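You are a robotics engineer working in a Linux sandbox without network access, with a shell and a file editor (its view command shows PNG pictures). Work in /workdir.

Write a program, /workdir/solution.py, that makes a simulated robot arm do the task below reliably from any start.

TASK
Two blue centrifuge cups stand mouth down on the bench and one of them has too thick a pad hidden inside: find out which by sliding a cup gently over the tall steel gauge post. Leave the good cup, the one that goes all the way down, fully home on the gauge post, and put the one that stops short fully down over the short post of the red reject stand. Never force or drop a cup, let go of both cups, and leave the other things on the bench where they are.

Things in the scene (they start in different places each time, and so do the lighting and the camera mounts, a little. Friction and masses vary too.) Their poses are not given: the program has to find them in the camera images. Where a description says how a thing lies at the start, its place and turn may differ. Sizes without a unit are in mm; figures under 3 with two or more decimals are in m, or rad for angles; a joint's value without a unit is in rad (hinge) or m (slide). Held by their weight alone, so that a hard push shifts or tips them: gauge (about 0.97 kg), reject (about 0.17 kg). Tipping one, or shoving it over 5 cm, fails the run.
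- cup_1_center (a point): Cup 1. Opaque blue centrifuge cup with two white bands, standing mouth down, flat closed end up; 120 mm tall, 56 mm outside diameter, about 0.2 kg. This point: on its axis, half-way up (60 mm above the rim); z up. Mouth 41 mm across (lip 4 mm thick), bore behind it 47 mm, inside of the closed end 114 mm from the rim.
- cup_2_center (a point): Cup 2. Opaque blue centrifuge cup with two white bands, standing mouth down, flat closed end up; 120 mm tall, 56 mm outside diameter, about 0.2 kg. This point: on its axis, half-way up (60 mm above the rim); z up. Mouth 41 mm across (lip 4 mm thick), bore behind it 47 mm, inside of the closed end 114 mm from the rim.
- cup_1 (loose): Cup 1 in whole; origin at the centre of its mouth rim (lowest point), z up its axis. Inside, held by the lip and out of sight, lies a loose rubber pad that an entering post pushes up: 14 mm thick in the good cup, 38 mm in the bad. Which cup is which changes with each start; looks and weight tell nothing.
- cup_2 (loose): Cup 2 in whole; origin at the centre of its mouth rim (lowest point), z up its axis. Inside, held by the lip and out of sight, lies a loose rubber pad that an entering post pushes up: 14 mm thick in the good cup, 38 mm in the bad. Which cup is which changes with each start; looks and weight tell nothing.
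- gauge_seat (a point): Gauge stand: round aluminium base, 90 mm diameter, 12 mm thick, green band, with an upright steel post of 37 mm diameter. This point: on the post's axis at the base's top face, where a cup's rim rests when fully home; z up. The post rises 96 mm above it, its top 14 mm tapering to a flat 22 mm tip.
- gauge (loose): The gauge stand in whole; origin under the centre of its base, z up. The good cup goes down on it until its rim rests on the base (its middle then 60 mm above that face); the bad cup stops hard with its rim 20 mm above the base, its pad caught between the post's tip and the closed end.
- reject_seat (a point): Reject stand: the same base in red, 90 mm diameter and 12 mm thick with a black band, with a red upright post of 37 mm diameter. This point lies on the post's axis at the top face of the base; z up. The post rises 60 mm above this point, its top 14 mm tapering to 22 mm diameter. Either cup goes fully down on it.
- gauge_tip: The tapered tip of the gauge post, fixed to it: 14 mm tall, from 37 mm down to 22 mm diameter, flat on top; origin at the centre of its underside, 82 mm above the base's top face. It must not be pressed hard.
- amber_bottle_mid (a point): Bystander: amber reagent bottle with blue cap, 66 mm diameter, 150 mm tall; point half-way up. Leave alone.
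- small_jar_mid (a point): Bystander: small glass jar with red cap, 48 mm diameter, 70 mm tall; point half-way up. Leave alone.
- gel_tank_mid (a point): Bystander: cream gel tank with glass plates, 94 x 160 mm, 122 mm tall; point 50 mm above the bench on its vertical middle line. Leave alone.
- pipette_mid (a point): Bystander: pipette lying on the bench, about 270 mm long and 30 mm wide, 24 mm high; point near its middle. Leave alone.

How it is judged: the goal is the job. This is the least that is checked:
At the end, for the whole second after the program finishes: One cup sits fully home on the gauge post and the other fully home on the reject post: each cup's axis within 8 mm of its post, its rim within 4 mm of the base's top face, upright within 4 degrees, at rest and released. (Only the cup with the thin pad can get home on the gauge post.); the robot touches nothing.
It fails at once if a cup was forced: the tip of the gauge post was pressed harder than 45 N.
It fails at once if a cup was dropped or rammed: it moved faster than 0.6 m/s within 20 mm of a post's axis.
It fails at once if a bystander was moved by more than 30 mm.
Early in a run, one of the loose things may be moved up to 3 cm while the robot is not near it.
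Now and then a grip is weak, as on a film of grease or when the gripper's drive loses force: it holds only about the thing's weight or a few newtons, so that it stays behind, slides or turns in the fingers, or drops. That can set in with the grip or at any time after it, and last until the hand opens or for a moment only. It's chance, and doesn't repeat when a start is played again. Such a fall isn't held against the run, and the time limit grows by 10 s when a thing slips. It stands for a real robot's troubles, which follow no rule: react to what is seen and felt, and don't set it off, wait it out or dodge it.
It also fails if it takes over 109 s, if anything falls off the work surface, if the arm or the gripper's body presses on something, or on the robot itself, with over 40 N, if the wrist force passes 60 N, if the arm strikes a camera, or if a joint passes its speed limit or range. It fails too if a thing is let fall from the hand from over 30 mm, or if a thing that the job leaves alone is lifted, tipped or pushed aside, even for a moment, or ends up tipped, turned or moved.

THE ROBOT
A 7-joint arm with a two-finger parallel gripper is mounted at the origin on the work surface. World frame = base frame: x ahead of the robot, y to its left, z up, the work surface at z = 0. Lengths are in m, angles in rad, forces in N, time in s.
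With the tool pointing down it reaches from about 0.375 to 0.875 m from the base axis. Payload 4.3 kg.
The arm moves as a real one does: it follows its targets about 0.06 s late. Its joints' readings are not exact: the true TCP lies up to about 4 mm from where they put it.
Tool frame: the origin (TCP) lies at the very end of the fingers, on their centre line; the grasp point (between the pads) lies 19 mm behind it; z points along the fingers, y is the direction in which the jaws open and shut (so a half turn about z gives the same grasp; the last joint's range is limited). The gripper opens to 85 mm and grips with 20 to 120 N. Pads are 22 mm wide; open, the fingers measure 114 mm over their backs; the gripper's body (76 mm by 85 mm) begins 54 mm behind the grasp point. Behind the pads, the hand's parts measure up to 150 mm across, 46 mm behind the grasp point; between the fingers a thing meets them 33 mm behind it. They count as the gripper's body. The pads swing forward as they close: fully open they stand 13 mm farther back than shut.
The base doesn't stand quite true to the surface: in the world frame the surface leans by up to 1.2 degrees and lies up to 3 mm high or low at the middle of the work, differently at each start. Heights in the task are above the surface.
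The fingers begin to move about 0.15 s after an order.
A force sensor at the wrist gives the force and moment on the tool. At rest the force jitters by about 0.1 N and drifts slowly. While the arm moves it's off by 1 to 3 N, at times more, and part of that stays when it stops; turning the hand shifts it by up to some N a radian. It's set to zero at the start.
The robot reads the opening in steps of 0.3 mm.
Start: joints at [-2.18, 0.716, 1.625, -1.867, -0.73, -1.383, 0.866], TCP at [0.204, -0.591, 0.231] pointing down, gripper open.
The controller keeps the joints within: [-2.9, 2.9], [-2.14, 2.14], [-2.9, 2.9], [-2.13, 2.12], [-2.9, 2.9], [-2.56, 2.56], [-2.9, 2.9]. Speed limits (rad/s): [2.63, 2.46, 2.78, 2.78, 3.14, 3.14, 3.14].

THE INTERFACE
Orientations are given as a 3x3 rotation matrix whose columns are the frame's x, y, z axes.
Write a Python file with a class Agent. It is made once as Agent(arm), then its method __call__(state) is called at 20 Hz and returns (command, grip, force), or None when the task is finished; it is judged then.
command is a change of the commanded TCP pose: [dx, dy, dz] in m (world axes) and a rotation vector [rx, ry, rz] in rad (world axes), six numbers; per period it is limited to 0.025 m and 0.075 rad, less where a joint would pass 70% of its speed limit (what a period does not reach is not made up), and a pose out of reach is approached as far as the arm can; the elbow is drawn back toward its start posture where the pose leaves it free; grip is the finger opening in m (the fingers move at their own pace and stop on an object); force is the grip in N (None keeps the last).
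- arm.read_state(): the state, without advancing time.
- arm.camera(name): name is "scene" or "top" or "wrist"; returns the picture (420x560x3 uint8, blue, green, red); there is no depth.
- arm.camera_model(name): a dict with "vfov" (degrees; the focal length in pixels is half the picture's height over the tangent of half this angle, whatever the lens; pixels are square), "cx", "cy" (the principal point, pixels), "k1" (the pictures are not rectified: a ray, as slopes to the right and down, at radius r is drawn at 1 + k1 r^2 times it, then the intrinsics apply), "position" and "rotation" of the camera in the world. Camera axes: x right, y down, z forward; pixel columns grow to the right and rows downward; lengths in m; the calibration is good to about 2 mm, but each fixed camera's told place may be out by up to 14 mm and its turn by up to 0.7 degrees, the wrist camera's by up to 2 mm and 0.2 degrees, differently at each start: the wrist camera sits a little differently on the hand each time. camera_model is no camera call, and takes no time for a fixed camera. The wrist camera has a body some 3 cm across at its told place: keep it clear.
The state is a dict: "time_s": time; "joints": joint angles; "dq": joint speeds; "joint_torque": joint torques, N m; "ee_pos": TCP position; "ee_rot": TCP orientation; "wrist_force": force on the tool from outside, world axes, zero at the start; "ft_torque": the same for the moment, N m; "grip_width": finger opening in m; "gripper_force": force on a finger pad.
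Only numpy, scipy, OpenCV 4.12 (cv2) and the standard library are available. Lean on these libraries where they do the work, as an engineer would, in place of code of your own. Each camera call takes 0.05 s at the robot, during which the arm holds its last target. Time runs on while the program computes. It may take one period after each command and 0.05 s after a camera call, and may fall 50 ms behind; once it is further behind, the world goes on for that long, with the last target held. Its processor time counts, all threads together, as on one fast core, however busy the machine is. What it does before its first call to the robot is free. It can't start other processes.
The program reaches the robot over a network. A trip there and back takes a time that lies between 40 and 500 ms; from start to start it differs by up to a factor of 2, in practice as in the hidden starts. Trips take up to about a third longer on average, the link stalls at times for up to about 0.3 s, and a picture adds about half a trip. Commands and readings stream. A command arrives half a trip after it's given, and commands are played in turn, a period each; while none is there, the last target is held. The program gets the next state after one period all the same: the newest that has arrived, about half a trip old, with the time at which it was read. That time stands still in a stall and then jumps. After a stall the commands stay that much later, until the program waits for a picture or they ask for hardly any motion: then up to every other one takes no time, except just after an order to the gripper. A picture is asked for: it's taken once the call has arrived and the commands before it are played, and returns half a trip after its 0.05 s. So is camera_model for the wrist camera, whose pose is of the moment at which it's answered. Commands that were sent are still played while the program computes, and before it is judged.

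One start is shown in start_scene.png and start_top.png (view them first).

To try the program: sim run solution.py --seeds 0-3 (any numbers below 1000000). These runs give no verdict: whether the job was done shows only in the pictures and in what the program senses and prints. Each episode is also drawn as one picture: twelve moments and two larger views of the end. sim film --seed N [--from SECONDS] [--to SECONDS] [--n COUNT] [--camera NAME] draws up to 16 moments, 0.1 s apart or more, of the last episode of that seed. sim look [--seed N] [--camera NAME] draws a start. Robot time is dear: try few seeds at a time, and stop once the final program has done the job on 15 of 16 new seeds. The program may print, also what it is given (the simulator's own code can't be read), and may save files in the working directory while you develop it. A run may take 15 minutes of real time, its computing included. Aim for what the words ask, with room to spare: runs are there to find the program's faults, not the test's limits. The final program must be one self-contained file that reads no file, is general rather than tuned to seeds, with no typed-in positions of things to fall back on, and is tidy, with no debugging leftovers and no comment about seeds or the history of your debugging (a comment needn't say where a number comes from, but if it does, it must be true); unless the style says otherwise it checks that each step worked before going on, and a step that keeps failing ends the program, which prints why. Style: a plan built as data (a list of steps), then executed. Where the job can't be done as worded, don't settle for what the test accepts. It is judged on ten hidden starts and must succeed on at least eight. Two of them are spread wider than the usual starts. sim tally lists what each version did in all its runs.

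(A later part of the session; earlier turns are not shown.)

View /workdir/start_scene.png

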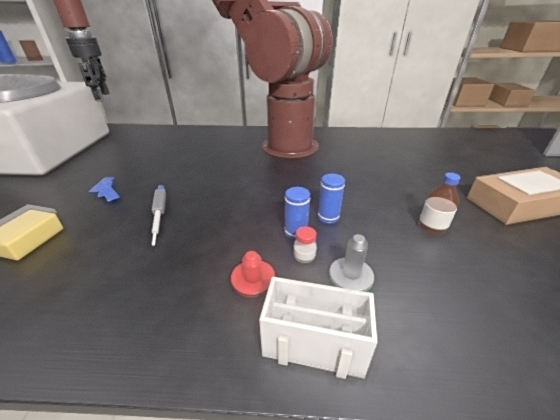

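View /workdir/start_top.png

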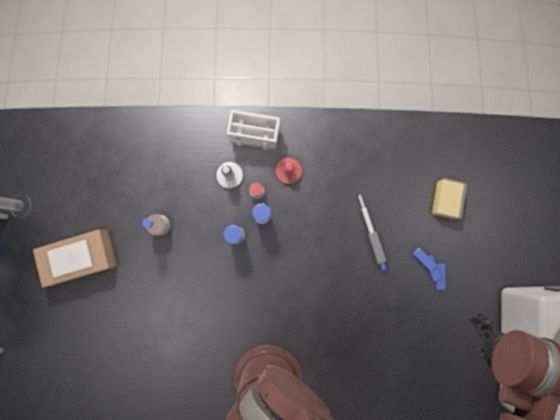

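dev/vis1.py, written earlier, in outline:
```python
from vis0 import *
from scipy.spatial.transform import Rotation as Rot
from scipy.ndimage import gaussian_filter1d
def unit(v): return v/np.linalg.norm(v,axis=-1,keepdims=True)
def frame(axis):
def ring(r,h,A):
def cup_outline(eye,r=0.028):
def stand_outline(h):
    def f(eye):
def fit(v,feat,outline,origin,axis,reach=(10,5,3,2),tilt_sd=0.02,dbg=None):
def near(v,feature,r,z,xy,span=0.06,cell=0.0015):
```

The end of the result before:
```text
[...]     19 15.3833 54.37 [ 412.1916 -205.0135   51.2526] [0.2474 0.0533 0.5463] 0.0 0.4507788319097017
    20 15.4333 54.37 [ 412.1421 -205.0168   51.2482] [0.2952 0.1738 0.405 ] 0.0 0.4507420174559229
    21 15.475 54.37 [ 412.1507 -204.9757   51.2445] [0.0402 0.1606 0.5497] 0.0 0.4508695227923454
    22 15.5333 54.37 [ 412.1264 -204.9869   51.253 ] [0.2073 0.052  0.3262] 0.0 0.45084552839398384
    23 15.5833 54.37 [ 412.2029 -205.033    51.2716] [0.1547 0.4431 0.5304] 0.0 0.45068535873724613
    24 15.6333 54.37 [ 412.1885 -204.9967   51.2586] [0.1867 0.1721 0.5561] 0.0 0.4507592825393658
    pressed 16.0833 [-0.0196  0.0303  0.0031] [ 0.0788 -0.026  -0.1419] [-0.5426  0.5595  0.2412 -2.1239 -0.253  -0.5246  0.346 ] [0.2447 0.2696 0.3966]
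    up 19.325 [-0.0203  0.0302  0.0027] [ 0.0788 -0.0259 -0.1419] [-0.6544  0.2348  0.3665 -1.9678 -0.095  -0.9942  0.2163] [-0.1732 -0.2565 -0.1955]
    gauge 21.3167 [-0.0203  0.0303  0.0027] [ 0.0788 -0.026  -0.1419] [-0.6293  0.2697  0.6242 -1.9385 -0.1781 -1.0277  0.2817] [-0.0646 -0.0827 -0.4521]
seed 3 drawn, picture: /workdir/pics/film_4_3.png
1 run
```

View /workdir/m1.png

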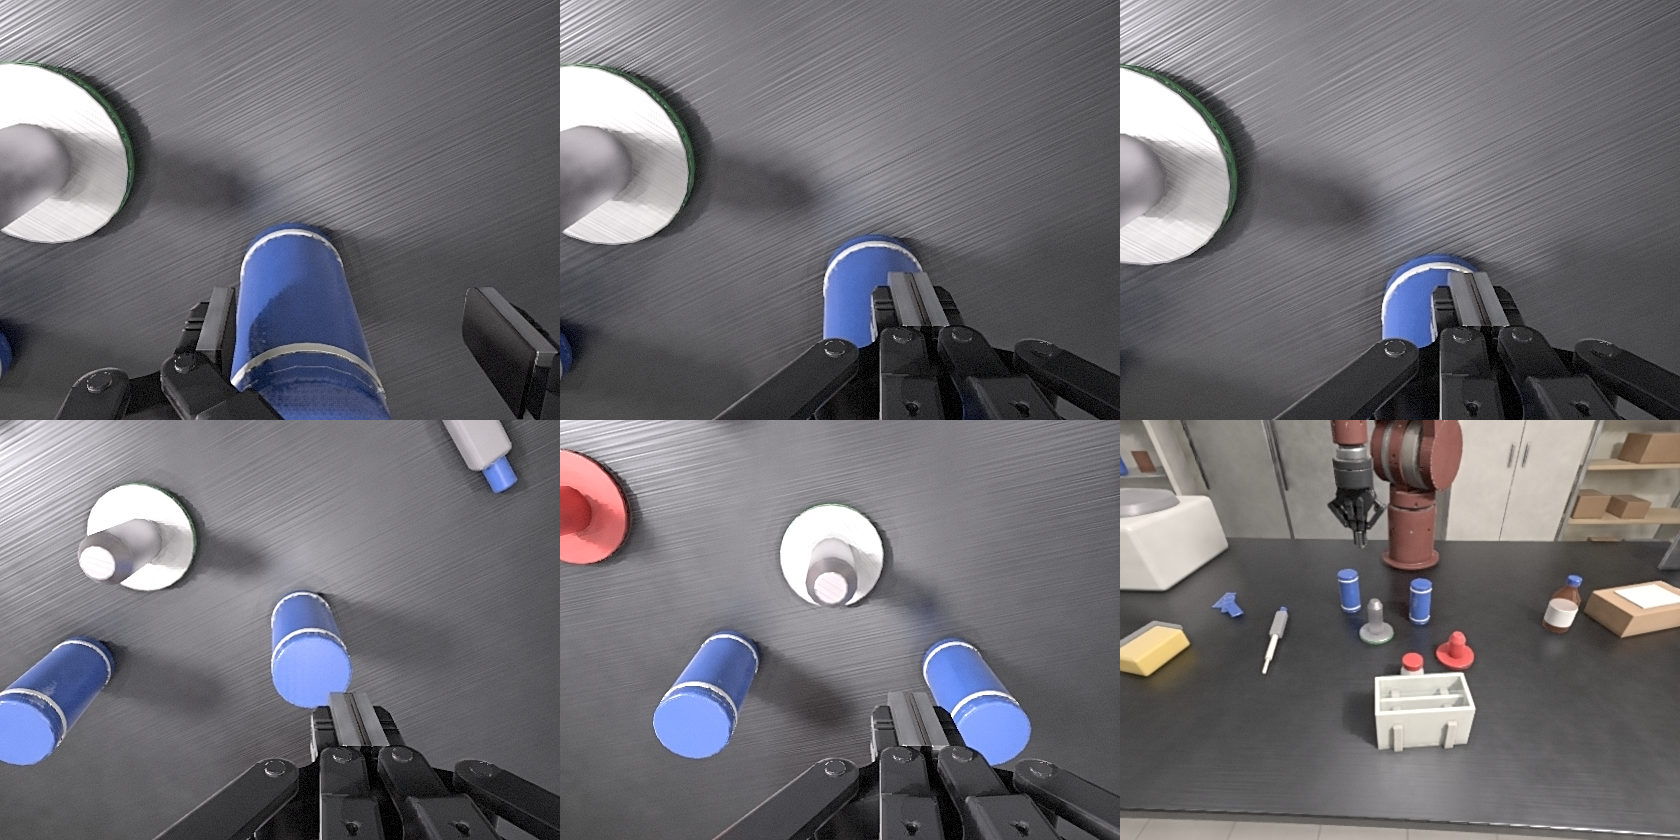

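```bash
cd /workdir/dev; cat > kin.py <<'E'
import numpy as np,pickle
from scipy.spatial.transform import Rotation as Rot
from scipy.optimize import least_squares
np.set_printoptions(precision=4,suppress=True,linewidth=200)
S=[s for k in range(3) for s,p in pickle.load(open(f'data{k}.pkl','rb'))[0][::4]]
Q=np.array([s['joints'] for s in S]);P=np.array([s['ee_pos'] for s in S]);R=np.array([s['ee_rot'] for s in S])
import itertools
best=[]
for sg in itertools.product([1,-1],repeat=7):
    M=Rot.identity(len(Q))
    for i in range(7): M=M*Rot.from_rotvec(np.outer(Q[:,i]*sg[i],[0,0,1] if i%2==0 else [0,1,0]))
    D=M.inv()*Rot.from_matrix(R); best.append(((D*D.mean().inv()).magnitude().mean(),sg,D.mean().as_matrix()))
best.sort(key=lambda b:b[0]); print([b[:2] for b in best[:4]]); 
sg=best[0][1]; print(best[0][2])
M=Rot.identity(len(Q)); A=[M.as_matrix()]
for i in range(7): M=M*Rot.from_rotvec(np.outer(Q[:,i]*sg[i],[0,0,1] if i%2==0 else [0,1,0])); A.append(M.as_matrix())
A=np.concatenate(A,2).reshape(-1,24); x=np.linalg.lstsq(A,P.ravel(),rcond=1e-5)[0]; print(x.reshape(8,3),np.std(A@x-P.ravel()))
log=pickle.load(open('data2.pkl','rb'))[0]
for st,p in log[0:75:2]: print(round(st['time_s'],2),round(np.hypot(*p[:2]),3),round(np.hypot(*st['ee_pos'][:2]),3),st['ee_pos'],st['joints'].round(2),st['dq'].round(2))
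E
python3 kin.py
```

```text
[(np.float64(5.007778644288385e-16), (1, 1, 1, -1, 1, -1, 1)), (np.float64(0.022609713482325402), (1, -1, 1, 1, 1, 1, 1)), (np.float64(0.39854707631688446), (1, 1, 1, 1, -1, 1, 1)), (np.float64(0.41454964103332104), (1, -1, 1, -1, -1, -1, 1))]
[[-1.     -0.0001  0.    ]
 [ 0.0001 -1.      0.    ]
 [ 0.      0.      1.    ]]
[[ 0.      0.      0.1823]
 [ 0.      0.0553  0.1823]
 [-0.      0.0552  0.2461]
 [-0.     -0.045   0.2461]
 [ 0.     -0.045   0.1956]
 [ 0.     -0.0346  0.1956]
 [ 0.     -0.0346  0.1864]
 [ 0.      0.      0.1864]] 4.501068699083108e-16
0.0 0.625 0.625 [ 0.2035 -0.5907  0.2309] [-2.18  0.72  1.62 -1.87 -0.73 -1.38  0.87] [ 0.  0. -0. -0.  0.  0.  0.]
0.34 0.624 0.625 [ 0.2035 -0.5907  0.2309] [-2.18  0.72  1.62 -1.87 -0.73 -1.38  0.87] [-0. -0. -0.  0.  0. -0.  0.]
0.44 0.622 0.625 [ 0.2035 -0.5907  0.2309] [-2.18  0.72  1.62 -1.87 -0.73 -1.38  0.87] [-0.  0.  0. -0. -0.  0. -0.]
0.54 0.617 0.625 [ 0.2035 -0.5907  0.2309] [-2.18  0.72  1.62 -1.87 -0.73 -1.38  0.87] [ 0.  0. -0. -0. -0.  0. -0.]
0.64 0.611 0.624 [ 0.2042 -0.5901  0.2309] [-2.18  0.72  1.63 -1.87 -0.73 -1.38  0.87] [ 0.03 -0.01  0.03 -0.04  0.    0.    0.01]
0.74 0.603 0.621 [ 0.2115 -0.5842  0.2307] [-2.17  0.71  1.63 -1.88 -0.73 -1.38  0.87] [ 0.11 -0.06  0.12 -0.16  0.07  0.08  0.04]
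0.84 0.596 0.615 [ 0.2275 -0.571   0.2306] [-2.16  0.71  1.65 -1.9  -0.72 -1.37  0.87] [ 0.21 -0.09  0.18 -0.24  0.09  0.09  0.06]
0.94 0.59 0.607 [ 0.2488 -0.5533  0.2309] [-2.13  0.7   1.67 -1.92 -0.71 -1.36  0.88] [ 0.31 -0.1   0.2  -0.25  0.08  0.09  0.07]
1.04 0.587 0.599 [ 0.2747 -0.5323  0.2313] [-2.1   0.69  1.69 -1.95 -0.7  -1.35  0.89] [ 0.41 -0.09  0.2  -0.23  0.08  0.08  0.08]
1.14 0.587 0.592 [ 0.3038 -0.5084  0.2315] [-2.05  0.68  1.71 -1.97 -0.69 -1.35  0.9 ] [ 0.52 -0.05  0.17 -0.18  0.06  0.05  0.08]
1.24 0.59 0.587 [ 0.3355 -0.4822  0.2314] [-1.99  0.68  1.72 -1.98 -0.69 -1.34  0.91] [ 0.63 -0.01  0.13 -0.11  0.02  0.01  0.07]
1.34 0.594 0.586 [ 0.3687 -0.4551  0.2317] [-1.93  0.68  1.73 -1.99 -0.69 -1.34  0.91] [ 0.71  0.01  0.06 -0.02  0.    0.    0.05]
1.44 0.599 0.586 [ 0.4017 -0.4263  0.2314] [-1.85  0.68  1.73 -1.99 -0.69 -1.34  0.91] [ 0.74  0.06 -0.    0.   -0.02 -0.02  0.02]
1.54 0.604 0.587 [ 0.4307 -0.399   0.2305] [-1.78  0.69  1.73 -1.99 -0.7  -1.35  0.92] [ 0.7   0.11 -0.01  0.1  -0.11 -0.12  0.  ]
1.64 0.608 0.593 [ 0.4569 -0.3773  0.2309] [-1.71  0.7   1.73 -1.97 -0.71 -1.36  0.92] [ 0.61  0.12 -0.07  0.17 -0.1  -0.1   0.  ]
1.74 0.61 0.599 [ 0.4777 -0.3607  0.2309] [-1.66  0.71  1.72 -1.95 -0.72 -1.37  0.91] [ 0.47  0.1  -0.09  0.16 -0.08 -0.09 -0.04]
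1.84 0.61 0.603 [ 0.4919 -0.3491  0.2308] [-1.62  0.72  1.71 -1.94 -0.73 -1.38  0.91] [ 0.31  0.07 -0.07  0.11 -0.06 -0.06 -0.04]
1.94 0.61 0.606 [ 0.4996 -0.3436  0.2307] [-1.6   0.72  1.71 -1.93 -0.73 -1.39  0.9 ] [ 0.14  0.04 -0.06  0.08 -0.05 -0.06 -0.03]
2.04 0.608 0.609 [ 0.5017 -0.3449  0.2308] [-1.59  0.73  1.7  -1.92 -0.73 -1.39  0.9 ] [-0.    0.01 -0.05  0.05 -0.02 -0.01 -0.02]
2.14 0.601 0.61 [ 0.5014 -0.347   0.2306] [-1.59  0.73  1.7  -1.92 -0.73 -1.39  0.9 ] [-0.01  0.   -0.03  0.01 -0.    0.   -0.01]
2.24 0.587 0.61 [ 0.5004 -0.3483  0.2303] [-1.59  0.73  1.69 -1.92 -0.73 -1.39  0.9 ] [-0.04 -0.   -0.   -0.    0.   -0.   -0.  ]
2.33 0.568 0.609 [ 0.4981 -0.3497  0.2299] [-1.6   0.72  1.7  -1.93 -0.73 -1.39  0.9 ] [-0.09 -0.06  0.05 -0.14  0.04  0.11  0.03]
2.44 0.545 0.599 [ 0.4925 -0.3404  0.2275] [-1.62  0.71  1.71 -1.96 -0.72 -1.37  0.91] [-0.18 -0.18  0.24 -0.45  0.19  0.26  0.11]
2.54 0.52 0.581 [ 0.4823 -0.3242  0.2246] [-1.64  0.69  1.74 -2.01 -0.7  -1.34  0.92] [-0.26 -0.26  0.38 -0.61  0.24  0.34  0.16]
2.64 0.494 0.559 [ 0.4695 -0.304   0.2212] [-1.67  0.66  1.78 -2.08 -0.67 -1.29  0.94] [-0.3  -0.38  0.43 -0.71  0.36  0.52  0.09]
2.74 0.472 0.539 [ 0.463  -0.2764  0.2161] [-1.67  0.58  1.77 -2.13 -0.6  -1.2   0.86] [ 0.4  -1.23 -1.06 -0.    1.24  1.5  -1.48]
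2.84 0.454 0.529 [ 0.4599 -0.2614  0.213 ] [-1.58  0.44  1.58 -2.12 -0.46 -1.07  0.72] [ 1.21 -1.48 -2.56 -0.    1.14  0.92 -1.28]
2.94 0.441 0.51 [ 0.4337 -0.2677  0.2116] [-1.45  0.32  1.32 -2.12 -0.38 -1.    0.61] [ 1.47 -0.85 -2.32 -0.01  0.69  0.49 -1.06]
3.03 0.435 0.496 [ 0.4242 -0.2574  0.211 ] [-1.31  0.27  1.13 -2.12 -0.32 -0.96  0.52] [ 1.53 -0.34 -1.87  0.    0.61  0.44 -0.9 ]
3.14 0.433 0.48 [ 0.4188 -0.2346  0.2051] [-1.15  0.25  0.94 -2.12 -0.26 -0.92  0.43] [ 1.38 -0.09 -1.59 -0.    0.45  0.26 -0.58]
3.24 0.433 0.468 [ 0.4116 -0.2218  0.2002] [-1.04  0.24  0.82 -2.12 -0.23 -0.9   0.39] [ 0.76 -0.01 -0.86 -0.    0.18  0.11 -0.27]
3.34 0.433 0.463 [ 0.4093 -0.216   0.1982] [-0.99  0.24  0.77 -2.12 -0.22 -0.9   0.37] [ 0.18  0.   -0.14  0.    0.04  0.03 -0.08]
3.44 0.433 0.464 [ 0.4116 -0.2137  0.1982] [-0.99  0.24  0.78 -2.12 -0.21 -0.89  0.37] [-0.08  0.    0.14 -0.   -0.    0.01 -0.01]
3.54 0.433 0.465 [ 0.4135 -0.2133  0.1985] [-1.    0.24  0.79 -2.12 -0.21 -0.89  0.37] [-0.07  0.    0.07 -0.    0.    0.01 -0.  ]
3.64 0.433 0.465 [ 0.413  -0.2144  0.1983] [-1.    0.24  0.79 -2.12 -0.21 -0.89  0.37] [-0.02  0.01 -0.01 -0.    0.01  0.   -0.  ]
3.74 0.433 0.465 [ 0.4123 -0.215   0.1978] [-1.    0.24  0.79 -2.12 -0.21 -0.89  0.37] [-0.    0.01 -0.03  0.    0.    0.   -0.  ]
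4.24 0.432 0.464 [ 0.412  -0.2135  0.1971] [-1.    0.24  0.78 -2.12 -0.21 -0.89  0.37] [ 0.01 -0.   -0.   -0.01  0.    0.   -0.  ]
4.34 0.431 0.464 [ 0.4117 -0.2131  0.1969] [-1.    0.24  0.78 -2.12 -0.21 -0.89  0.37] [ 0.01  0.   -0.02 -0.    0.    0.   -0.  ]
```

```bash
cd /workdir/dev; cat > t2.py <<'E'
from vis1 import *
import pickle,time
np.set_printoptions(precision=2,suppress=True,linewidth=200)
log,sh=pickle.load(open(f'data2.pkl','rb')); c=coarse(View(*sh[0][1:3]))
out=[]
for si,xy in ((5,[.3926,-.1747]),(6,[.3926,-.1747]),(6,c['cup'][0]),(2,None)):
    tag,im,m,st=sh[si]; v=View(im,m); f=blue(im.astype(np.float32))
    if xy is None: o,a=keep
    else:
        o=near(v,f,.028,.12,xy)-.12*UP; o,a,*q=fit(v,f,cup_outline,o,UP); print(o*1000,np.degrees(a),q)
        if si==5: keep=o,a
    F=frame(a); e=F@(v.pos-o); a0=np.arctan2(e[1],e[0])
    A,H=np.meshgrid(a0+np.linspace(-1.2,1.2,300),np.arange(130,-10,-0.2)/1000)
    P=np.dstack([.028*np.cos(A),.028*np.sin(A),H])@F+o
    u=cv2.remap(im,v.project(P).astype(np.float32),None,cv2.INTER_CUBIC)
    for h in range(0,121,10): cv2.line(u,(0,(130-h)*5),(15,(130-h)*5),(0,255,255)); cv2.putText(u,str(h),(18,(130-h)*5+4),0,.4,(0,255,255))
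    out.append(u)
out.append(cv2.resize(sh[2][1][210:420,210:420],(700,700),interpolation=cv2.INTER_CUBIC))
cv2.imwrite('../m1.png',np.hstack(out))
E
python3 t2.py
```

View /workdir/m1.png

```text
[ 367.77 -180.    -11.22] [ 2.23 -1.06 57.24] [np.float64(0.7033898305084746), np.float64(0.4000364328494161)]
[ 380.58 -180.96    2.67] [ 2.63  1.17 57.22] [np.float64(0.5166666666666667), np.float64(0.5162574472357092)]
[431.14  26.66   0.68] [ 1.6  -2.11 57.23] [np.float64(0.6083333333333333), np.float64(0.57381926858849)]
```

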